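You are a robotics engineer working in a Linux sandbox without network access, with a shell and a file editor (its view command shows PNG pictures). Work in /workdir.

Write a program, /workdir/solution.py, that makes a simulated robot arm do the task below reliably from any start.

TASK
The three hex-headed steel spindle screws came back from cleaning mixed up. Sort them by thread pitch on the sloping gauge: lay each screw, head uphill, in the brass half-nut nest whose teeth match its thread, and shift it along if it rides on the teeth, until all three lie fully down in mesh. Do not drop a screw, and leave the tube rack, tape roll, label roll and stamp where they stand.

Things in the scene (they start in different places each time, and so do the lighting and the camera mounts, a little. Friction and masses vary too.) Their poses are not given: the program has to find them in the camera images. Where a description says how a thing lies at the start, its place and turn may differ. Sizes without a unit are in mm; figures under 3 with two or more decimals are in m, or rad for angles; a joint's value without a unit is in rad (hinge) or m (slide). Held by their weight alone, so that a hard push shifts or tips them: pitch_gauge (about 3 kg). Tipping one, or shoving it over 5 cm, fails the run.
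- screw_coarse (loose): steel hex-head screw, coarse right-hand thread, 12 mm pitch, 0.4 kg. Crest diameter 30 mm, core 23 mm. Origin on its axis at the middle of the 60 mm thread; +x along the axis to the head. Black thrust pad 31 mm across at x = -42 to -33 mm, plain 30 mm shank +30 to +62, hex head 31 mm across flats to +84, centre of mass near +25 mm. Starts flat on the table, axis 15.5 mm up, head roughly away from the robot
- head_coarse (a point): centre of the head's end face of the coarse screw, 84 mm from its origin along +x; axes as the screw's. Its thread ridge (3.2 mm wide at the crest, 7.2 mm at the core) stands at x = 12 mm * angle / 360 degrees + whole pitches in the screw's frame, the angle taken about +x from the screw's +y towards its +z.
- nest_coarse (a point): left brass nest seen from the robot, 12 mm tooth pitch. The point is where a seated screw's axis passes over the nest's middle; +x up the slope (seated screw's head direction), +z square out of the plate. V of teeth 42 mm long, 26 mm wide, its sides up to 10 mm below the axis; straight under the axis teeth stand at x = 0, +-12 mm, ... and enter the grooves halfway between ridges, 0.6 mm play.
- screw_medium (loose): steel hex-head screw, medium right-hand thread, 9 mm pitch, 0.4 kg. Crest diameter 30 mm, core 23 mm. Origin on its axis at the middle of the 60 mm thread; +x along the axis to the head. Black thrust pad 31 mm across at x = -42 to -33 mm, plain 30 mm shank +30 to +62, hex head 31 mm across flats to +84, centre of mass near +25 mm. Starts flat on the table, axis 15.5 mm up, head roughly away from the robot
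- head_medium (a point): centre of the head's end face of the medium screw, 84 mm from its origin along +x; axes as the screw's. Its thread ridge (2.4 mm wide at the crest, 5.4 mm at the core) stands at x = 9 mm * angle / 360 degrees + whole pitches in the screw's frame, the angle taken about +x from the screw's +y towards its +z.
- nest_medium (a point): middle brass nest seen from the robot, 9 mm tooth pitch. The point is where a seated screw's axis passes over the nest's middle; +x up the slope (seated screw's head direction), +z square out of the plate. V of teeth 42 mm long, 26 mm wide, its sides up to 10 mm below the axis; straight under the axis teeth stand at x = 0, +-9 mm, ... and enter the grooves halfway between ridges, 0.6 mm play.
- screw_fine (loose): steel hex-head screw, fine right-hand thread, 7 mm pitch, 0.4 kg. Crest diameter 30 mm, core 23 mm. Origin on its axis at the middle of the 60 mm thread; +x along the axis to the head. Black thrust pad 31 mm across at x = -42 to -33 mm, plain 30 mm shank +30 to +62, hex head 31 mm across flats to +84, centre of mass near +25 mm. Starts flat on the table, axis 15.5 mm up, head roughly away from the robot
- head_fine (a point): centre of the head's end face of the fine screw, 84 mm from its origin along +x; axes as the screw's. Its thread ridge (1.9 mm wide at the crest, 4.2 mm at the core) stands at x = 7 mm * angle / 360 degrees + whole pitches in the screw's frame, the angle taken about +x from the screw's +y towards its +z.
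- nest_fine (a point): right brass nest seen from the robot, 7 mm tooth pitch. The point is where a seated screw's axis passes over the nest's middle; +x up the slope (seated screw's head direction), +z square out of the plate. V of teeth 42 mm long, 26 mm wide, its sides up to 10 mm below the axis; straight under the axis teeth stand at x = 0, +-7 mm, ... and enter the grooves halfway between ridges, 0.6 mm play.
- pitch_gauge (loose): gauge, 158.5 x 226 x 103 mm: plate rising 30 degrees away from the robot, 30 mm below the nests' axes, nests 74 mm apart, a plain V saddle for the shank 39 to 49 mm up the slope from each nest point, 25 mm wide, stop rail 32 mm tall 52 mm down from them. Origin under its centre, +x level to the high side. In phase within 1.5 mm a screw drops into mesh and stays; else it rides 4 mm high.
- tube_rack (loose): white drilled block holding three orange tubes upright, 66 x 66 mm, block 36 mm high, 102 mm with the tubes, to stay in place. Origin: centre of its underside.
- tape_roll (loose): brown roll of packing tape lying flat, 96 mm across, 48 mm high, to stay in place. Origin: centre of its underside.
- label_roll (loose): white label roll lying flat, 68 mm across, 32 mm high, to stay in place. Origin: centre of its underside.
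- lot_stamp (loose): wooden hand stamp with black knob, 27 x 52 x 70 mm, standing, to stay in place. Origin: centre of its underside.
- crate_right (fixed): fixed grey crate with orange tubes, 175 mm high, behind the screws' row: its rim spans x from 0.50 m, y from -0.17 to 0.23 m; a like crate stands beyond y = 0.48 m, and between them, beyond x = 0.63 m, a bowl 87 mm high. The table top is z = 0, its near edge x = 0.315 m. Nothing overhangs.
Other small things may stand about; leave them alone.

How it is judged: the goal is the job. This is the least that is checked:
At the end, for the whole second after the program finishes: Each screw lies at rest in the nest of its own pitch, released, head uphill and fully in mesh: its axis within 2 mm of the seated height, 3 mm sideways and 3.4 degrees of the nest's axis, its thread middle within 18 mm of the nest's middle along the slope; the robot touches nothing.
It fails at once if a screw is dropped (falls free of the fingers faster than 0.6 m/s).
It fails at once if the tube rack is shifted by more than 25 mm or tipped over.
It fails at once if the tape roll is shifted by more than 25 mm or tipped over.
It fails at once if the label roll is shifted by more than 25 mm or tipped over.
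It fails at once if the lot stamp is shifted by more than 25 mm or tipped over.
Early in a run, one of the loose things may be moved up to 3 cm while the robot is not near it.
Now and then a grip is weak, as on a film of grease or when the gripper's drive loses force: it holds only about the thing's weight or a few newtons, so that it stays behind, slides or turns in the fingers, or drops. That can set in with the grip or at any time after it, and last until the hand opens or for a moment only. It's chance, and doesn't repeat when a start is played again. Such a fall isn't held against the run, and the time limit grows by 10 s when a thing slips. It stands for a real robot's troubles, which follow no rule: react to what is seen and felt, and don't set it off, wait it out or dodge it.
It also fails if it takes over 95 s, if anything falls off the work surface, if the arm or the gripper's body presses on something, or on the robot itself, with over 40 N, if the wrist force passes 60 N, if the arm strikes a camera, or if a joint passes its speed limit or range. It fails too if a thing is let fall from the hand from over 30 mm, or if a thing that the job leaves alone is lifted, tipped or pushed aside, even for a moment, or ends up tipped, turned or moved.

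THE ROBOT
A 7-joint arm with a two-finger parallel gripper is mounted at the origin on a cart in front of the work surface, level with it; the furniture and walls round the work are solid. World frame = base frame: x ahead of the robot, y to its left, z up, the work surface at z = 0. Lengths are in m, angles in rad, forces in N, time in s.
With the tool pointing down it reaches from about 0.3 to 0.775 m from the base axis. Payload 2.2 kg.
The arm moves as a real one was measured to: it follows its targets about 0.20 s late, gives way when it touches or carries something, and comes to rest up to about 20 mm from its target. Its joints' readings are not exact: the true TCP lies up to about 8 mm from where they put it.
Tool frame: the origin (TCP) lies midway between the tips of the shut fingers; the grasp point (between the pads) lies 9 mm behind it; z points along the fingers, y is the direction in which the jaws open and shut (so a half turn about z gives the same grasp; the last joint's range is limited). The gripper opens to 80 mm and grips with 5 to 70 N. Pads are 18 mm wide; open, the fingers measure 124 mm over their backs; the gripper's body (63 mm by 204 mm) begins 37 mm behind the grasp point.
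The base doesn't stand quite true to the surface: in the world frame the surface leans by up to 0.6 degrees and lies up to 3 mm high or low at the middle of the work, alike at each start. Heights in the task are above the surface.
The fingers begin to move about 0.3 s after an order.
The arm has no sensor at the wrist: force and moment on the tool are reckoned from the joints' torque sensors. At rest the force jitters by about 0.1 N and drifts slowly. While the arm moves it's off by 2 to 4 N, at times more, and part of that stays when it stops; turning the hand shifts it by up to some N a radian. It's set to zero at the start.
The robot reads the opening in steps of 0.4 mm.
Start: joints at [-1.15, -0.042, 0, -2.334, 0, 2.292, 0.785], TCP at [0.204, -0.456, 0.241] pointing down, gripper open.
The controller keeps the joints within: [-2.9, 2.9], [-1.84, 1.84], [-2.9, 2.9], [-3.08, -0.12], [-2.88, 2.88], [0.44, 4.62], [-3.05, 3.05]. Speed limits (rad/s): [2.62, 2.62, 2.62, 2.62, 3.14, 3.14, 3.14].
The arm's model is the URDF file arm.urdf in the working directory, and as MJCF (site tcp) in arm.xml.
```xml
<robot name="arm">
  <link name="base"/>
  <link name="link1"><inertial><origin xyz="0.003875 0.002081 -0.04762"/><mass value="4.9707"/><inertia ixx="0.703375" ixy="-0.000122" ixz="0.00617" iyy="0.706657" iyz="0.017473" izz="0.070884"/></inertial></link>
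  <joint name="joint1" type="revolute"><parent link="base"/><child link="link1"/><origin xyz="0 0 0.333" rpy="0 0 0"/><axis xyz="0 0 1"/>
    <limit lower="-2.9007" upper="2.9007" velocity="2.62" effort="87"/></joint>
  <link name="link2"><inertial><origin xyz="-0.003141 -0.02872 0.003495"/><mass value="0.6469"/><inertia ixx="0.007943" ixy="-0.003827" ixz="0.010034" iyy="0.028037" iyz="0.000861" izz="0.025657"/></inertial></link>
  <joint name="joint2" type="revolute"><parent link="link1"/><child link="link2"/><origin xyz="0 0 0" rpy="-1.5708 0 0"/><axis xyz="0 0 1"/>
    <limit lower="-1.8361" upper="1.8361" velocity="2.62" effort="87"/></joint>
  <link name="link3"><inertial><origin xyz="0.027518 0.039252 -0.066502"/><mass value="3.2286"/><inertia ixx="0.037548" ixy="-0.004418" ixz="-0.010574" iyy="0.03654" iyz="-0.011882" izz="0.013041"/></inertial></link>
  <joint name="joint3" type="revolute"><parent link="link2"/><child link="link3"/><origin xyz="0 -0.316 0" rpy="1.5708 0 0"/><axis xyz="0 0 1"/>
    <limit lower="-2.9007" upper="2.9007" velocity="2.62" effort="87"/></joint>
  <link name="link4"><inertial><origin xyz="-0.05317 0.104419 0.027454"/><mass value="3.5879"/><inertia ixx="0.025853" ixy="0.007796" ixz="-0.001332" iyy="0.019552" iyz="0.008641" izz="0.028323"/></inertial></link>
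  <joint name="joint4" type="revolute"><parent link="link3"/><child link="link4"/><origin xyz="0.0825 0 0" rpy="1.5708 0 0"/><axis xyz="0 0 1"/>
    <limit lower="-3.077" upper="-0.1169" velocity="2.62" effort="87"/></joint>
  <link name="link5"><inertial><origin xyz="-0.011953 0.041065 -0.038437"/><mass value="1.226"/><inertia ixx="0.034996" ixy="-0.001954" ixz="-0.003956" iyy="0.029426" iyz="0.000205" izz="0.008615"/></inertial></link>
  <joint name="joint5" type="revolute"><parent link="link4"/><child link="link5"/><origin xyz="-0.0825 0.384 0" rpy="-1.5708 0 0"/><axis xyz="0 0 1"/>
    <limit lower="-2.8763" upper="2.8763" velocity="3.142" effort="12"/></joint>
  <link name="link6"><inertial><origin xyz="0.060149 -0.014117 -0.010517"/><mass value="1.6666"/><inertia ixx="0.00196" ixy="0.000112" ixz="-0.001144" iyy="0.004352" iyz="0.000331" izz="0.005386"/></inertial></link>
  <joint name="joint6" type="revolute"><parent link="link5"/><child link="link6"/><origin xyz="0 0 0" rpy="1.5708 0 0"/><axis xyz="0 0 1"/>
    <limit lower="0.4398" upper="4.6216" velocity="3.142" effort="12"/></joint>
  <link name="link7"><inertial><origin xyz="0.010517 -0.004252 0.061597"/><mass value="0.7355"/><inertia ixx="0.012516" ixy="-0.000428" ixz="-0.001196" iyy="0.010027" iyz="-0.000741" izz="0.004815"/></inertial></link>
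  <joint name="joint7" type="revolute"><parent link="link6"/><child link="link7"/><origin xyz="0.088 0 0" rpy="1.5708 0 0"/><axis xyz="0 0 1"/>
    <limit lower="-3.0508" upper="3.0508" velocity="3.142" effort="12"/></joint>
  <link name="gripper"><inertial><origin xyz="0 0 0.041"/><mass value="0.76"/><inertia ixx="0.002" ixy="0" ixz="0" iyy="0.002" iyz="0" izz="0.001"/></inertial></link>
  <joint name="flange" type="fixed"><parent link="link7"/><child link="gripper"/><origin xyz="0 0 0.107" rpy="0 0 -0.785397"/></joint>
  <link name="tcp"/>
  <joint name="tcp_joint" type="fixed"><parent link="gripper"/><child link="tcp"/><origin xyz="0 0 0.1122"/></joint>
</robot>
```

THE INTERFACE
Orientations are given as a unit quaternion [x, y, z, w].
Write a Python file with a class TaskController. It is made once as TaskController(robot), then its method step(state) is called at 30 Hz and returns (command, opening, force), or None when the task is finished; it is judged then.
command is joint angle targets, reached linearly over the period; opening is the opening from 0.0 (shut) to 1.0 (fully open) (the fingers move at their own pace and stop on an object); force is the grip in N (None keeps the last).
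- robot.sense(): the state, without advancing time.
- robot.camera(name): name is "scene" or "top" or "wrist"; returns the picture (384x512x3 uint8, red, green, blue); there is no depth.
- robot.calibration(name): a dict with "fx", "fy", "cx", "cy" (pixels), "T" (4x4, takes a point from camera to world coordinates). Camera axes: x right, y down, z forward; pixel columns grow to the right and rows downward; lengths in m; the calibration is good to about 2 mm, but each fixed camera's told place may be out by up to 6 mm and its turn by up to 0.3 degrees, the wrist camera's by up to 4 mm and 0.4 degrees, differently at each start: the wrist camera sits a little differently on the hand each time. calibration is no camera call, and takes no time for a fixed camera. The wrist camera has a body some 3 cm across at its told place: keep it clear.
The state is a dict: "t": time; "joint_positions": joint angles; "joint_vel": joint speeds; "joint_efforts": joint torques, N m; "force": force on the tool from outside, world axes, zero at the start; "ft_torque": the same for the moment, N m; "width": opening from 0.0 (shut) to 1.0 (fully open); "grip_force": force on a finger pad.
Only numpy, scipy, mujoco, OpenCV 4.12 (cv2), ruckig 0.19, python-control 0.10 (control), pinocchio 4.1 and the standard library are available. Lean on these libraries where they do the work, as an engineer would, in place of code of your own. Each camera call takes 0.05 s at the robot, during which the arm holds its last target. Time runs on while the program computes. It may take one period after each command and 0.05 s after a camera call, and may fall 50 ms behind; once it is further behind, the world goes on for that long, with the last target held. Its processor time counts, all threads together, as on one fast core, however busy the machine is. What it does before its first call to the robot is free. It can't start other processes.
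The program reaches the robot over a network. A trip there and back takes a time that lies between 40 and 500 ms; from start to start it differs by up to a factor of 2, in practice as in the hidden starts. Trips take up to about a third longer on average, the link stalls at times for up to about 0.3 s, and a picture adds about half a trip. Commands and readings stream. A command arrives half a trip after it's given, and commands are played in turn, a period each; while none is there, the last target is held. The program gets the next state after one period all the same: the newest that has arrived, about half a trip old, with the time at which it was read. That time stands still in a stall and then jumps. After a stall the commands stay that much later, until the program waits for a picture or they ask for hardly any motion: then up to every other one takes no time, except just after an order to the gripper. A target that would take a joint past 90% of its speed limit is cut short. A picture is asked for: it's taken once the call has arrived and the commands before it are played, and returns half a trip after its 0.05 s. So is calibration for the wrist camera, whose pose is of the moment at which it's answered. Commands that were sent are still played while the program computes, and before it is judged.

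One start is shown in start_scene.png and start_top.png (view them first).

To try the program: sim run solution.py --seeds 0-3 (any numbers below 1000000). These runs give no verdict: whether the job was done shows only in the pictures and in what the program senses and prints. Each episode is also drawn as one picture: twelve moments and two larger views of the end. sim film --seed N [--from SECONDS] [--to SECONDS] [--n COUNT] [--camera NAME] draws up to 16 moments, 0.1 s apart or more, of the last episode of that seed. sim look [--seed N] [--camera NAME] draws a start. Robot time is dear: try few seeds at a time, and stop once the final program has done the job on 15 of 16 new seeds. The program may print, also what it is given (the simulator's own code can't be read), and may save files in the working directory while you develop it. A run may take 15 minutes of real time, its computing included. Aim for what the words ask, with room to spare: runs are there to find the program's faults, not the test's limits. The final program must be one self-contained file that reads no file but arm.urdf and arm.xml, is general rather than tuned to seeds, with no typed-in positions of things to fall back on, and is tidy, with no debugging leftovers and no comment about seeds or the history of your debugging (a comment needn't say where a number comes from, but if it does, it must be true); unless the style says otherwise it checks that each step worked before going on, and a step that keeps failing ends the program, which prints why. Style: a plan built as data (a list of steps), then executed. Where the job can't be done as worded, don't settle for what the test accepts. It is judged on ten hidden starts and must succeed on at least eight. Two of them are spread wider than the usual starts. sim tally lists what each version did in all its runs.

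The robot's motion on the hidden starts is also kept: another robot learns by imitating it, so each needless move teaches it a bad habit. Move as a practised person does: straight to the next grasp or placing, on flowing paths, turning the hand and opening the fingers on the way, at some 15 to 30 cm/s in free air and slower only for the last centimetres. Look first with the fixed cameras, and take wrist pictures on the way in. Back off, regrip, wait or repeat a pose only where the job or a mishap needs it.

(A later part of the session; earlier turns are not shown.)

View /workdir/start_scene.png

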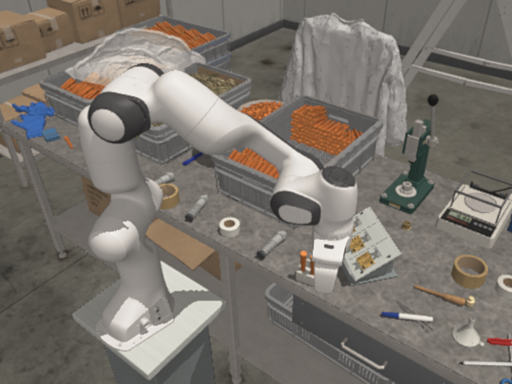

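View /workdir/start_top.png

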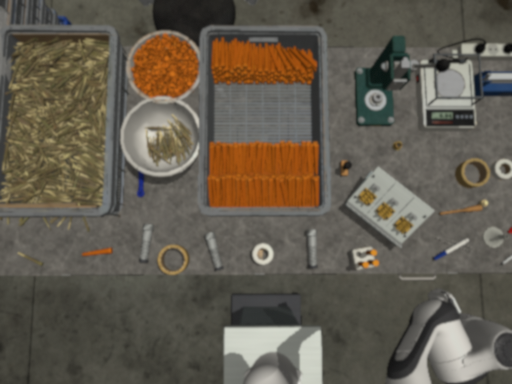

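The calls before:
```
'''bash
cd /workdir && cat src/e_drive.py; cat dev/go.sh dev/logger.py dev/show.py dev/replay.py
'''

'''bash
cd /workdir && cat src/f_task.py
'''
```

```text

# ---------------------------------------------------------------- driving the robot

class Driver:
    """Streams joint targets and takes pictures. Its generators yield once for each control period."""

    def __init__(self, robot):
        self.arm = Arm()
        self.robot = robot
        self.state = robot.sense()
        self.q = np.array(self.state["joint_positions"])      # where the arm should be now
        self.slip = np.array([0, 1, 0, -1, 0, 0, 0.0])        # which way each joint's friction acts, -1 to 1
        self.trim = np.zeros(7)
        self.force = np.zeros(3)                              # the tool's force on the world: now, and wanted
        self.wanted_force = np.zeros(3)
        self.opening, self.grip = 80 * MM, 20.0
        self.target = self.q
        self.usual_force = np.zeros(3)
        self.trail = deque([self.q], 35)                      # the last stretch of motion
        self.lens = robot.calibration("wrist")
        self.mount = inv(self.arm.fk(robot.sense()["joint_positions"])) @ self.lens["T"]

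    def update(self, state):
        self.state = state
        self.usual_force += 0.03 * (state["force"] - self.usual_force)

    def bumped(self):
        """The force reading wanders as the arm moves, so only a quick rise counts."""
        return np.linalg.norm(self.state["force"] - self.usual_force) > 14

    def command(self):
        return self.target, self.opening / (80 * MM), self.grip

    def tool(self):
        return self.arm.fk(self.q)

    def width(self):
        return self.state["width"] * 80 * MM

    def follow(self, joints, watch=None):
        """Run through joint angles, one set for each period. If watch(seconds left) names a trouble, brake
        along the path and return that trouble."""
        padded = np.r_[joints[:1], joints, joints[-1:]]
        for i, q in enumerate(joints):
            trouble = watch and watch((len(joints) - i) * DT)
            if trouble:
                ticks = i + np.r_[0, np.cumsum(1 - smoothstep(np.arange(1, 11) / 10))]
                yield from self.follow(np.array([np.interp(ticks, np.arange(len(joints)), j) for j in joints.T]).T)
                return trouble
            before, after = padded[i], padded[i + 2]
            if i == 0:
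                before = 2 * q - after
            self.trail.append(q)
            self.advance(q, (after - before) / (2 * DT), (after - 2 * q + before) / DT ** 2, after - q)
            yield
        return None

    def advance(self, q, speed, acceleration, ahead):
        self.q = q
        self.slip = np.clip(self.slip + np.clip(ahead / 0.0004, -0.6, 0.6), -1, 1)
        self.force += 0.3 * (self.wanted_force - self.force)
        self.target = self.arm.target(q, speed, acceleration, self.slip, self.force, self.trim)

    def hold(self, seconds, until=None):
        for _ in range(round(seconds / DT)):
            if until and until():
                return True
            self.advance(self.q, *np.zeros((3, 7)))
            yield
        return False

    def step_to(self, goal, vias=(), watch=None, **pace):
        """A short move that keeps the arm's posture."""
        move = Move(self.arm, self.q, self.arm.nearby(goal, self.q))
        return (yield from self.follow(move.timed(vias, **pace), watch))

    def look(self, touching=False):
        """A wrist picture at rest. Motion goes on from where the arm really is."""
        yield from self.hold(2 * DT)
        image = self.robot.camera("wrist")
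        self.state = self.robot.sense()
        q = np.array(self.state["joint_positions"])
        lag = self.arm.servo(q)[2] @ (self.q - q)
        self.trim = np.zeros(7) if touching else np.clip(self.trim + lag, -0.4, 0.4)
        self.q = q
        return WristView(image, self.lens, self.tool(), self.mount, self.width())

    def look_down(self):
        calibration = self.robot.calibration("top")
        return TopView(View(self.robot.camera("top"), calibration, calibration["T"]), self.arm.spheres(self.q))

#!/bin/bash
# build, run the logged build, and file the logs by seed
cd /workdir
cat src/a_head.py src/b_top.py src/c_wrist.py src/d_arm.py src/d2_scene.py src/e_drive.py src/f_task.py > solution.py
[ -z "$1" ] && exit
cat solution.py dev/logger.py > dev/logged.py
sim run dev/logged.py --seeds $1 > data/last.log
python3 - "$2" <<'P'
import re,os,sys
t=open('data/last.log').read()
for blk in re.split(r'(?=^seed \d+: )',t,flags=re.M):
    m=re.match(r'seed (\d+):',blk); k=re.search(r'KEY (\S+)',blk)
    print('\n'.join(l for l in blk.splitlines() if 'KEY' not in l and 'printed' not in l))
    if m and k:
        for e in('txt','pkl'):
            if os.path.exists(f'data/run_{k[1]}.{e}'): os.rename(f'data/run_{k[1]}.{e}',f'data/r{m[1]}.{e}')
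        L=open(f'data/r{m[1]}.txt').read().splitlines()
        print('\n'.join(l for l in L if sys.argv[1]!='q' or re.search('!!|LIE|grasp|reloc|Error',l)))
P

# ======== development logging ========
import pickle, time, traceback, os
np.set_printoptions(precision=1,suppress=True,linewidth=200)
LOG={'pics':[],'ticks':[],'tops':[]}
def _wrap(cls,name,after):
    f=getattr(cls,name)
    def g(self,*a,**k):
        t=time.process_time(); r=f(self,*a,**k); after(self,a,r,time.process_time()-t); return r
    setattr(cls,name,g)
def _wv(s,a,r,dt): s.rec={'args':a,'t':C.driver.state['t'] if C else 0,'fits':[],'step':STEP[0],'q':C.driver.q.copy()}; LOG['pics'].append(s.rec)
_wrap(WristView,'__init__',_wv)
_wrap(Driver,'look_down',lambda s,a,r,dt:LOG['tops'].append((s.state['t'],np.exp(r.view.log).round().astype(np.int16)-8,r.view.K,r.view.T,s.q.copy())))
def _fit(n):
    def h(s,a,r,dt):
        th=a[1] if len(a)>1 and isinstance(a[1],Thread) else None
        s.rec['fits'].append((n,a[0],tuple(th) if th else None,tuple(r)))
        extra=''
        if n=='fit_held': extra=' d %s'%(twist(inv(s.tool@shift(z=-.007))@r.T@inv(a[0])@s.tool@shift(z=-.007))*[1e3,1e3,1e3,57,57,57])
        if n=='find_screw': extra=' d %s'%(twist(inv(a[0])@r.T)*[1e3,1e3,1e3,57,57,57])
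        if n=='fit_thread': extra=' roll %.0f'%(roll_of(inv(upright(r.T))@r.T)/DEG)
        P('     %s %s sup %.2f thr %.2f%s cpu %.2f'%(n,th and round(th.pitch*1000),r.support,r.thread_score,extra,dt))
    return h
_wrap(WristView,'find_screw',lambda s,a,r,dt:P('     find d',twist(inv(a[0])@r)*[1e3,1e3,1e3,57,57,57],'cpu %.2f'%dt))
for n in('fit_thread','fit_held'): _wrap(WristView,n,_fit(n))
def _g(s,a,r,dt): s.rec['fits'].append(('gauge',a,None,r)); P('     gauge bolts %d d %s cpu %.2f'%(r[1],twist(inv(a[0])@r[0])*[1e3,1e3,1e3,57,57,57],dt))
_wrap(WristView,'fit_gauge',_g)
_G=lambda g:None if g is None else (round(g.along*1000),*[round(x/DEG) for x in g[1:]])
_wrap(Planner,'relocation',lambda s,a,r,dt:P('     reloc',r and (_G(r[0]),r[1][:2,3]*1000,round(heading(r[1])/DEG),r[2]),'cpu %.2f'%dt))
C=None; STEP=['']; LINES=[]
def P(*a): LINES.append(' '.join(map(str,a)))
def print(*a): P('!!',*a)
_Base=TaskController
class TaskController(_Base):
    def __init__(s,robot):
        global C; C=s
        for n in set(PLAN+sum(REMEDIES.values(),[])):
            if n not in('grip','accept'): setattr(s,n,s._named(n,getattr(s,n)))
        super().__init__(robot); s.key='%.5f'%robot.calibration('top')['T'][0,3]
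    def _named(s,n,f):
        def g(*a,**k):
            STEP[0]=n; d=s.driver
            P('%5.1f %s w %.1f F %.0f'%(d.state['t'],n,d.width()*1000,d.state['grip_force']),(_G(s.chosen),s.screw.kind,s.screw.T[:2,3]*1000) if n=='grasp' else '')
            return f(*a,**k)
        return g
    def show(s,tag,lie):
        th=THREADS[s.screw.kind]
        P('     LIE',tag,s.screw.kind,in_mesh(lie),lie[:3,3]*1000,'ang',lie[1:3,0]/DEG,'phase err %.1f'%(wrap(lie[0,3]-mesh_shift(th,roll_of(lie)),th.pitch)*1000))
    def seen_in_mesh(s):
        s.show('felt',s.lie(s.arm.fk(s.driver.state['joint_positions'])))
        r=yield from super().seen_in_mesh(); s.show('seen',s.lie(s.driver.tool())); return r
    def step(s,st):
        try: r=super().step(st)
        except Exception: P(traceback.format_exc()); r=None
        d=s.driver; LOG['ticks'].append((st,d.target.copy(),d.q.copy(),d.opening,STEP[0]))
        if r is None or len(LOG['ticks'])%30==0: open(f'data/run_{s.key}.txt','w').write('\n'.join(LINES)+'\n')
        if r is None or SAVE_OFTEN and len(LOG['ticks'])%150==0: pickle.dump(LOG,open(f'data/run_{s.key}.pkl','wb'))
        if len(LOG['ticks'])==1: __import__('builtins').print('KEY',s.key)
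        return r
SAVE_OFTEN=True
import pickle,sys
exec(open('solution.py').read())
def overlay(rec,S=2):
    v=WristView(*rec['args']); o=cv2.resize(rec['args'][0],None,fx=S,fy=S,interpolation=cv2.INTER_CUBIC); pts=[np.zeros((0,3))]
    F=[f for f in rec['fits'] if f[0]!='gauge']
    if F:
        f=max(F,key=lambda f:(f[2] is not None,f[3][2])); T=f[3][0]; pts.append(v.trace(T,v.screw_outline(T,f[2] and Thread(*f[2]),MM))[0])
    for f in rec['fits']:
        if f[0]=='gauge': pts.append(apply(f[3][0],np.r_[v.SOCKETS,v.BOLTS,v.RULES[0],v.RULES[1]]))
    for p in (v.project(np.concatenate(pts))*S+(S-1)/2).round().astype(int):
        if 0<=p[0]<512*S and 0<=p[1]<384*S: o[p[1]:p[1]+2,p[0]:p[0]+2]=(255,0,0)
    cv2.putText(o,'%.1f %s'%(rec['t'],rec['step']),(5,22),0,.8,(255,255,0),2); return o
if __name__=='__main__':
    ims=[]
    for a in sys.argv[1:]:
        s,*ts=a.split(':'); L=pickle.load(open(f'data/r{s}.pkl','rb'))['pics']
        ims+=[overlay(min(L,key=lambda r:abs(r['t']-float(t)))) for t in ts] if ts else [overlay(r) for r in L[1:]]
    n=2 if len(ims)<=4 else 3 if len(ims)<=9 else 4; ims+=[ims[0]*0]*(-len(ims)%n)
    m=np.vstack([np.hstack(ims[i:i+n]) for i in range(0,len(ims),n)]); k=2048/m.shape[1]
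    cv2.imwrite('data/m.png',cv2.resize(m,None,fx=k,fy=k,interpolation=cv2.INTER_AREA)[...,::-1])
import pickle,sys,time
exec(open('solution.py').read()); np.set_printoptions(precision=1,suppress=True,linewidth=200)
for s in sys.argv[1:]:
  for rec in pickle.load(open(f'data/r{s}.pkl','rb'))['pics']:
    for n,T,th,r in rec['fits']:
      if n=='fit_held':
        v=WristView(*rec['args']); t=time.process_time(); f=v.fit_held(T,th and Thread(*th)); G=v.tool@shift(z=-.007)
        print(s,'%.1f'%rec['t'],rec['step'],'old %.2f %.2f new %.2f %.2f'%(r[1],r[2],f.support,f.thread_score),twist(inv(G)@f.T@inv(T)@G)*[1e3,1e3,1e3,57,57,57],'%.2f'%(time.process_time()-t))
```

```text

# ---------------------------------------------------------------- the job

FETCH = ["approach", "identify", "make_room", "grasp"]
LAY = ["carry", "seat", "release"]
PLAN = ["survey", *FETCH, *LAY, *FETCH, *LAY, *FETCH, *LAY, "withdraw"]

# After a mishap, these steps replace what was left to do for the current screw.
REMEDIES = {
    "layout unclear": ["survey"],
    "screw not seen": ["find_screw", *FETCH, *LAY],
    "screw moved": [*FETCH, *LAY],
    "hand blocked": ["back_off", *FETCH, *LAY],
    "no grip": ["let_go", *FETCH, *LAY],
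    "screw left behind": ["let_go", *FETCH, *LAY],
    "screw fell": ["let_go", "find_screw", *FETCH, *LAY],
    "screw slipped": ["check_hold", *LAY],
    "load blocked": ["back_off", "check_hold", *LAY],
    "screw askew": ["put_down", *FETCH, *LAY],
    "gauge not seen": ["find_gauge", *LAY],
    "not in mesh": LAY,
    "rose on release": ["grip", "seat", "release"],
    "fell into mesh": ["accept"],
}
ATTEMPTS = 4                   # of one step with one screw

GRIP_FORCE = 68.0
UP = np.array([0, 0, 1.0])
WEIGHT = 9.81 * SCREW_MASS * Arm.MASS_SCALE * UP
SEATED_Z = -1.7 * MM           # height over its nest point at which the camera measures a screw in mesh


class Mishap(Exception):
    """Its first argument is a key of REMEDIES."""


def roll_of(T):
    return np.arctan2(T[2, 1], T[1, 1])


def mesh_shift(thread, roll):
    """How far up the slope from the nest's middle a screw turned by `roll` has its grooves over the teeth."""
    return 1.5 * MM + wrap(thread.pitch * (roll / (2 * np.pi) - 0.25) - 1.5 * MM, thread.pitch)


def in_mesh(lie, tolerance=1.7 * MM):
    """Whether a screw at the pose `lie` in its nest's frame is fully down, head uphill."""
    return lie[2, 3] < SEATED_Z + tolerance and abs(lie[1, 3]) < 2.5 * MM and abs(lie[0, 3]) < 15 * MM and \
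        lie[0, 0] > np.cos(2.8 * DEG)


class TaskController:

    def __init__(self, robot):
        self.driver = Driver(robot)
        self.arm = self.driver.arm
        self.scene = None
        self.gauge_seen = False    # by the wrist camera
        self.screw = None          # the one being worked on
        self.planner = None
        self.chosen = None         # the grasp for it
        self.held = None           # its pose in the tool frame, while it is gripped
        self.leave = np.zeros(3)   # the way out from where the hand is
        self.job = self.execute(PLAN)

    def step(self, state):
        self.driver.update(state)
        return self.driver.command() if next(self.job, "finished") is None else None

    def execute(self, plan):
        agenda, failures = list(plan), Counter()
        while agenda:
            name = agenda[0]
            try:
                yield from getattr(self, name)() or ()
                del agenda[0]
            except Mishap as mishap:
                reason = mishap.args[0]
                print(f"{self.driver.state['t']:.1f} s, step {name}: {reason}")
                failures[name, self.screw] += 1
                if failures[name, self.screw] >= ATTEMPTS or reason not in REMEDIES:
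                    print(f"Giving up at step {name}: {reason}.")
                    return
                agenda[:agenda.index("release") + 1 if self.screw else 1] = REMEDIES[reason]
        print("All three screws lie in mesh.")

    # -- looking at the table

    def survey(self):
        """Calibrate the wrist camera on the fingers, and find everything with the top camera."""
        driver = self.driver
        error = (yield from driver.look()).mount_error()
        if error is not None:
            driver.mount = inv(error) @ driver.mount
        top = driver.look_down()
        gauge = top.gauge()
        if gauge is None:
            raise Mishap("layout unclear")
        self.scene = scene = Scene(gauge)
        row = (top.XY[..., 0] < 0.58) & (np.abs(top.XY[..., 1]) < 0.56) & self.free_table(top)
        scene.tubes = top.tubes(row)
        row &= self.free_table(top)
        scene.rolls = {name: xy for name in ROLLS if (xy := top.roll(name, row)) is not None}
        free = self.free_table(top)
        scene.clutter = top.clutter(free)
        found = top.screws(free & (top.XY[..., 0] < 0.64) & (top.XY[..., 1] > gauge[1, 3] - 0.1))[:3]
        scene.screws = [Screw(T if T[0, 0] > 0 else end_for_end(T)) for _, T in found]
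        if len(found) < 3:
            raise Mishap("layout unclear")

    def free_table(self, top):
        """The part of the top camera's chart on which neither the gauge, the rack nor a roll stands."""
        scene = self.scene
        taken = [(xy, ROLLS[name][0] + 12 * MM) for name, xy in scene.rolls.items()]
        if scene.tubes is not None:
            taken += [(scene.rack()[:2, 3], 50 * MM)] + [(xy, 45 * MM) for xy in scene.tubes]
        local = apply(inv(scene.gauge), np.dstack([top.XY, np.full(top.XY.shape[:2], 60 * MM)]))
        return np.all([box_distance(local, (-0.075, -0.128, -1), (0.125, 0.128, 1)) > 0] +
                      [top.distance(xy) > radius for xy, radius in taken], 0)

    def refresh(self):
        """Things may have been moved: find again those that the arm does not hide from the top camera."""
        scene, top = self.scene, self.driver.look_down()
        if not self.gauge_seen and top.sees(scene.gauge[:2, 3], 0.1, NEST_HEIGHT):
            gauge = top.gauge()
            scene.gauge = scene.gauge if gauge is None else gauge
        for name, xy in scene.rolls.items():
            if top.sees(xy, ROLLS[name][0] + 10 * MM, ROLLS[name][1]):
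                found = top.roll(name, top.distance(xy) < 45 * MM)
                scene.rolls[name] = xy if found is None else found
        if scene.tubes is not None and top.sees(scene.rack()[:2, 3], 45 * MM, TUBE_TOP):
            found = top.tubes(top.distance(scene.rack()[:2, 3]) < 75 * MM)
            scene.tubes = scene.tubes if found is None else found
        for screw in scene.loose():
            ends = screw_ends(screw.T)[:, :2]
            if screw is not self.screw and all(top.sees(end, 25 * MM, PAD_R) for end in ends):
                for score, T in top.screws(top.distance(ends.mean(0)) < 40 * MM, 1):
                    alignment = T[:3, 0] @ screw.T[:3, 0]
                    if score > SCREW_SCORE and abs(alignment) > np.cos(25 * DEG):
                        screw.T = T if alignment > 0 else end_for_end(T)
        return top

    # -- moving

    def replan(self):
        self.planner = Planner(self.arm, self.scene, self.screw)

    def travel(self, goal, arrive, watch=None, **pace):
        driver = self.driver
        joints = self.planner.route(driver.q, goal, self.leave, arrive, self.held, **pace)
        self.leave = np.zeros(3)
        if not pace.get("gentle_end"):
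            driver.trim = np.zeros(7)
        trouble = yield from driver.follow(joints, watch or (lambda _: driver.bumped() and "hand blocked"))
        if trouble:
            raise Mishap(trouble)

    def load_watch(self, slips=True):
        """A watch for moves with the screw in hand."""
        driver = self.driver
        start, width, force = driver.tool()[:2, 3], driver.width(), driver.state["grip_force"]

        def watch(_):
            if driver.width() < 24 * MM:
                now = self.arm.fk(driver.state["joint_positions"])
                if now[2, 3] < 0.09 and np.linalg.norm(now[:2, 3] - start) < 30 * MM:
                    return "screw left behind"
                self.screw.T = now @ self.held
                return "screw fell"
            if slips and (abs(driver.width() - width) > MM or driver.state["grip_force"] < 0.75 * force):
                return "screw slipped"
            return driver.bumped() and "load blocked"
        return watch

    def back_off(self):
        if self.held is None:
            self.driver.opening = OPENING
        yield from self.driver.step_to(self.arm.fk(self.driver.trail[0]))

    def withdraw(self):
        yield from self.driver.step_to(shift(*1.5 * self.leave) @ self.driver.tool(), gentle_start=True)

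    # -- picking up

    def next_screw(self):
        """The screw that is easiest to reach, even if something near it should yet be moved."""
        def difficulty(screw):
            cost, grasp = Planner(self.arm, self.scene, screw).grasp(limit=1.6)
            hand = hand_on(screw.T, grasp or Grasp(27 * MM, 0))
            room = Room(self.scene, screw, doubt=30 * MM)
            return 1.5 * cost + min(room.crowding(room.gaps(hand)), 20) / 20 + \
                0.2 * np.linalg.norm((hand - self.driver.tool())[:3, 3])
        loose = self.scene.loose()
        return min(loose, key=difficulty) if len(loose) > 1 else loose[0]

    def approach(self):
        """Go to where the wrist camera has a good view of the screw."""
        self.screw = self.screw or self.next_screw()
        self.replan()
        grasp = self.planner.grasp(limit=2.5)[1] or self.planner.grasp(PULLING_GRASPS)[1]
        viewpoint = self.planner.viewpoint(grasp)
        self.driver.opening = OPENING
        yield from self.travel(viewpoint, -viewpoint[:3, 2] * 25 * MM)

    def other_screws(self):
        """Shapes that cover the screws not being worked on."""
        return [shape for screw in self.scene.screws if screw is not self.screw for shape in
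                screw_shapes(screw.T if screw.seat is None else self.scene.gauge @ screw.seat)]

    def try_threads(self, view, T):
        """Fits of a screw at T with each thread that is not yet in a nest."""
        done = {screw.kind for screw in self.scene.screws if screw.seat is not None}
        return {kind: view.fit_thread(T, THREADS[kind], upright(T), ON_TABLE) for kind in THREADS if kind not in done}

    def weigh_threads(self, fits):
        screw = self.screw
        screw.evidence.update({kind: fit.thread_score for kind, fit in fits.items()})
        screw.kind = max(fits, key=screw.evidence.get)
        return fits[screw.kind]

    def identify(self):
        """Measure the screw's pose, pitch and thread phase."""
        screw, scene = self.screw, self.scene
        view = yield from self.driver.look()
        expected = upright(screw.T)
        guesses = [expected, end_for_end(expected)] if screw.either_way else [expected]
        fits = max((self.try_threads(view, view.find_screw(T, self.other_screws())) for T in guesses),
                   key=lambda fits: max(fit.support + fit.thread_score for fit in fits.values()))
        if max(fit.support for fit in fits.values()) < SUPPORT:
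            raise Mishap("screw not seen")
        screw.T, screw.either_way = self.weigh_threads(fits).T, False
        offset = (screw.T - expected)[:3, 3]
        if screw.evidence[screw.kind] == fits[screw.kind].thread_score and np.linalg.norm(offset) < 16 * MM:
            scene.offset = offset * (1, 1, 0.7)
        self.replan()

    def make_room(self):
        """If no grasp suits both the screw's place and its nest, move the screw to a better place first."""
        driver = self.driver
        cost, self.chosen = self.planner.grasp()
        relocation = cost > REGRASP_COST + 0.7 and self.planner.relocation(cost - REGRASP_COST)
        if not relocation:
            if cost > 25:
                raise Mishap("no room for the hand")
            return
        grasp, goal, lift = relocation
        yield from self.close_on(grasp)
        hold = turn(x=grasp.roll) @ hold_of(grasp)
        hand = shift(z=self.screw.T[2, 3] - PAD_R if abs(self.screw.T[2, 3] - PAD_R) < 8 * MM else 0) @ goal @ hold
        vias = [T[:3, 3] + 1.33 * lift * UP for T in (driver.tool(), hand)]
        self.held, driver.wanted_force = inv(hold), WEIGHT
        joints = Move(self.arm, driver.q, self.arm.posture(hand)).timed(vias, gentle_start=True, gentle_end=True)
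        trouble = yield from driver.follow(joints, self.load_watch(slips=False))
        if trouble:
            raise Mishap("screw askew" if trouble == "load blocked" else trouble)
        self.screw.T = hand @ self.held
        yield from self.let_go()
        raise Mishap("screw moved")

    def close_on(self, grasp):
        driver = self.driver
        hand = hand_on(upright(self.screw.T), grasp)

        def watch(seconds_left):
            if driver.bumped():
                self.screw.shunned.append(grasp[:2])
                return "hand blocked"
            if seconds_left < 0.35:
                driver.opening, driver.grip = 0, GRIP_FORCE

        yield from self.travel(hand, -hand[:3, 2] * 35 * MM, watch, gentle_end=True)
        if len(self.scene.loose()) > 1:
            self.refresh()
        yield from self.grip()

    def grip(self):
        """Close the fingers; if the grip feels weak, open them and close them again."""
        driver = self.driver
        for _ in range(3):
            driver.opening = 0
            firm = yield from driver.hold(0.9, lambda: driver.state["grip_force"] > 0.7 * GRIP_FORCE)
            if not 24 * MM < driver.width() < 40 * MM:
                break
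            if firm:
                return
            driver.opening = OPENING
            yield from driver.hold(1.0, lambda: driver.width() > 42 * MM)
        raise Mishap("no grip")

    def measure_hold(self, view):
        """Update how the screw sits in the fingers; while its pitch is in doubt, weigh that again."""
        screw = self.screw
        fit = view.fit_held(view.tool @ self.held, THREADS[screw.kind])
        (_, best), (_, second), *_ = screw.evidence.most_common() + [(None, -1)]
        if fit.support >= SUPPORT and (best - second < 0.15 or fit.thread_score < 0.4):
            kind, rival = screw.kind, self.weigh_threads(self.try_threads(view, fit.T))
            if kind != screw.kind or rival.support > fit.support:
                fit = rival
        if fit.support >= SUPPORT:
            self.held = inv(view.tool) @ fit.T
        return fit.support >= SUPPORT

    def grasp(self):
        """Grip the screw, and measure how it sits in the fingers."""
        screw, grasp = self.screw, self.chosen
        yield from self.close_on(grasp)
        view = yield from self.driver.look(touching=True)
        self.held = inv(turn(x=grasp.roll) @ hold_of(grasp)) @ inv(upright(screw.T)) @ screw.T
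        if not self.measure_hold(view):
            raise Mishap("no grip")
        screw.T = view.tool @ self.held
        self.leave = -view.tool[:3, 2] * 50 * MM

    def let_go(self):
        driver = self.driver
        driver.opening, driver.wanted_force, self.held = OPENING, np.zeros(3), None
        if driver.width() > 24 * MM:
            self.leave = -driver.tool()[:3, 2] * 35 * MM
            yield from driver.hold(1.2, lambda: driver.width() > 42 * MM)

    # -- laying down

    def meshing_pose(self):
        """The tool pose that puts the held screw in its nest, in phase with the teeth."""
        screw = upright(self.held, (0, 0, -1))
        roll = self.planner.nest_roll(inv(screw))[1]
        along = mesh_shift(THREADS[self.screw.kind], roll + roll_of(inv(screw) @ self.held))
        return self.scene.nest(self.screw.kind) @ pose((along, 0, SEATED_Z), (roll, 0, 0)) @ inv(screw)

    def carry(self):
        """Take the screw to just above its nest."""
        self.driver.wanted_force = WEIGHT
        self.replan()
        yield from self.travel(shift(z=NEST_HOVER) @ self.meshing_pose(), 20 * MM * UP, self.load_watch(),
                               gentle_start=True)

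    def locate_gauge(self, view, reach):
        scene = self.scene
        gauge, bolts = view.fit_gauge(scene.gauge, [] if self.held is None else [view.tool @ self.held],
                                      scene.seats(), reach, 0.005 if self.gauge_seen else 0.015)
        if bolts >= 3:
            scene.gauge, self.gauge_seen = gauge, True
        return bolts >= 3

    def lie(self, tool):
        """The held screw's pose in its nest's frame."""
        return inv(self.scene.nest(self.screw.kind)) @ tool @ self.held

    def seen_in_mesh(self):
        view = yield from self.driver.look(touching=True)
        seen = self.measure_hold(view)
        self.locate_gauge(view, 0)
        return seen and in_mesh(self.lie(view.tool))

    def seat(self):
        """Lay the screw in phase with the teeth; while it rides on them, shift it along."""
        driver, scene = self.driver, self.scene
        view = yield from driver.look(touching=not driver.wanted_force.any())
        self.judge_hold(view)
        if not self.locate_gauge(view, 40 * MM):
            raise Mishap("gauge not seen")
        self.replan()
        uphill, _, normal = scene.gauge[:3, :3].T
        pitch = THREADS[self.screw.kind].pitch
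        for nudge in [0, 0] + [side * d for d in np.arange(2.3 * MM, pitch / 2, 2.3 * MM) for side in (1, -1)]:
            goal = shift(*nudge * uphill) @ self.meshing_pose()
            height = (driver.tool() - goal)[:3, 3] @ normal
            vias = [goal[:3, 3] + normal * max(share * height, 7 * MM) for share in (0.75, 0.4)]
            driver.wanted_force = WEIGHT
            if (yield from driver.step_to(goal, vias, self.load_watch(slips=False), gentle_end=True)) == "screw fell":
                raise Mishap("screw fell")
            driver.wanted_force = -2 * normal
            felt = yield from driver.hold(
                0.3, lambda: in_mesh(self.lie(self.arm.fk(driver.state["joint_positions"])), 0.7 * MM))
            if felt or (yield from self.seen_in_mesh()):
                return
            if driver.width() < 24 * MM:
                raise Mishap("screw fell")
        self.leave = 20 * MM * normal
        raise Mishap("not in mesh")

    def release(self):
        """Open the fingers, and see that the screw stays down."""
        driver = self.driver
        driver.opening, driver.wanted_force = OPENING, -self.scene.gauge[:3, 2]
        yield from driver.hold(2 * DT)
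        if len(self.scene.loose()) > 1:
            self.refresh()
        driver.wanted_force = np.zeros(3)
        yield from driver.hold(1.2, lambda: driver.width() > 38 * MM)
        if not (yield from self.seen_in_mesh()):
            raise Mishap("rose on release")
        self.screw.T = driver.tool() @ self.held
        self.leave = 45 * MM * unit(UP + self.scene.gauge[:3, 2])
        self.accept()

    def accept(self):
        self.screw.seat = inv(self.scene.gauge) @ self.screw.T
        self.screw = self.held = None

    # -- after a mishap

    def judge_hold(self, view):
        """Raise a mishap unless the screw is still in the fingers in a way that can be laid in its nest."""
        if self.driver.width() < 24 * MM:
            self.screw.T = view.tool @ self.held
            raise Mishap("screw fell")
        before = upright(self.held, (0, 0, -1))
        if not self.measure_hold(view):
            raise Mishap("screw askew")
        after = upright(self.held, (0, 0, -1))
        if np.abs(twist(inv(before) @ after) / ((3 * MM,) * 3 + (3 * DEG,) * 3)).max() > 1 and \
                self.planner.nest_roll(inv(after))[0] > max(4, self.planner.nest_roll(inv(before))[0] + 2):
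            raise Mishap("screw askew")

    def check_hold(self):
        yield from self.driver.hold(0.2)
        self.judge_hold((yield from self.driver.look()))

    def put_down(self):
        """Lay the screw on a free part of the table; pressing it flat turns it back in the fingers."""
        screw = upright(self.held, (0, 0, -1))
        lean = np.arctan2(screw[2, 0], -screw[0, 0])
        along = inv(screw)[0, 3] + GRIP_DEPTH * np.sin(-lean)
        grasp = Grasp(along, np.clip(lean, -20 * DEG, 20 * DEG))
        self.replan()
        here = self.driver.tool() @ screw
        _, goal = cheapest(self.planner.free_places(lying(here[0, 3], max(here[1, 3], -0.1), 0), 0.3),
                           lambda goal, budget: self.planner.pick_cost(goal, grasp, budget))
        depth = (shift(x=along) @ inv(shift(x=along)) @ screw @ shift(x=along))[2, 3]
        hand = hand_on(goal, grasp) @ shift(z=-depth - GRIP_DEPTH)
        self.leave = 30 * MM * UP
        try:
            yield from self.travel(hand, 50 * MM * UP, self.load_watch(slips=False), gentle_end=True)
        except Mishap as mishap:
            if mishap.args[0] != "load blocked" or self.driver.tool()[2, 3] > 40 * MM:
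                raise
        self.screw.T = goal
        yield from self.let_go()

    def stand_aside(self, y):
        """Move the hand along the table until the arm no longer hides the place y from the top camera."""
        here = self.driver.tool()[1, 3]
        goal_y = y - 0.36 if y > -0.05 and here < y + 0.1 else y + 0.33
        self.replan()
        yield from self.travel(pose((0.38, goal_y, 0.2), (0, 0, np.arctan2(goal_y, 0.38) / 2)) @ HAND_DOWN, np.zeros(3))

    def find_gauge(self):
        self.gauge_seen, self.leave = False, 30 * MM * UP
        yield from self.stand_aside(self.scene.gauge[1, 3])
        self.refresh()

    def find_screw(self):
        """Look for a screw that is not where it should be: on the gauge if it was last near it, and on the table."""
        near_gauge = np.linalg.norm((self.screw.T - self.scene.gauge)[:2, 3]) < 0.14
        self.driver.opening = OPENING
        yield from self.driver.hold(0.3)
        for search in (self.search_gauge, self.search_table)[::1 if near_gauge else -1]:
            if (yield from search()):
                return
        raise Mishap("screw not seen")

    def search_table(self):
        screw = self.screw
        for last_try in (False, True):
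            top = self.refresh()
            free = self.free_table(top) & (top.XY[..., 0] < 0.68) & (top.XY[..., 1] > -0.56)
            for other in self.scene.loose():
                if other is not screw:
                    free &= segment_distance(top.XY, *screw_ends(other.T)[:, :2]) > 22 * MM
            for score, T in top.screws(free, 3):
                if score > SCREW_SCORE + 0.1 * (not last_try) and \
                        all(top.sees(end[:2], 10 * MM, PAD_R) or last_try for end in screw_ends(T)):
                    screw.T, screw.either_way = T, True
                    return True
            if not last_try:
                yield from self.stand_aside(screw.T[1, 3])
        return False

    def search_gauge(self):
        screw, scene = self.screw, self.scene
        self.replan()
        nest_y = THREADS[screw.kind].nest_y if screw.kind else 0
        self.leave = 30 * MM * UP
        yield from self.travel(shift(z=0.1) @ scene.gauge @ shift(y=nest_y / 2) @ hold_of(Grasp(35 * MM, -10 * DEG)),
                               np.zeros(3))
        view = yield from self.driver.look()
        self.locate_gauge(view, 20 * MM)
        guesses = [scene.gauge @ pose((0, 0, -3 * MM), (0, 0, yaw)) for yaw in np.arange(6) * np.pi / 3]
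        fits = max((self.try_threads(view, view.find_screw(T, self.other_screws(), (0.1, 0.11), 28 * DEG, 12 * DEG))
                    for T in guesses), key=lambda fits: max(fit.support + fit.thread_score for fit in fits.values()))
        if max(fit.support for fit in fits.values()) < 0.7:
            return False
        screw.T = self.weigh_threads(fits).T
        if in_mesh(inv(scene.nest(screw.kind)) @ screw.T, 1.2 * MM):
            raise Mishap("fell into mesh")
        return True
```

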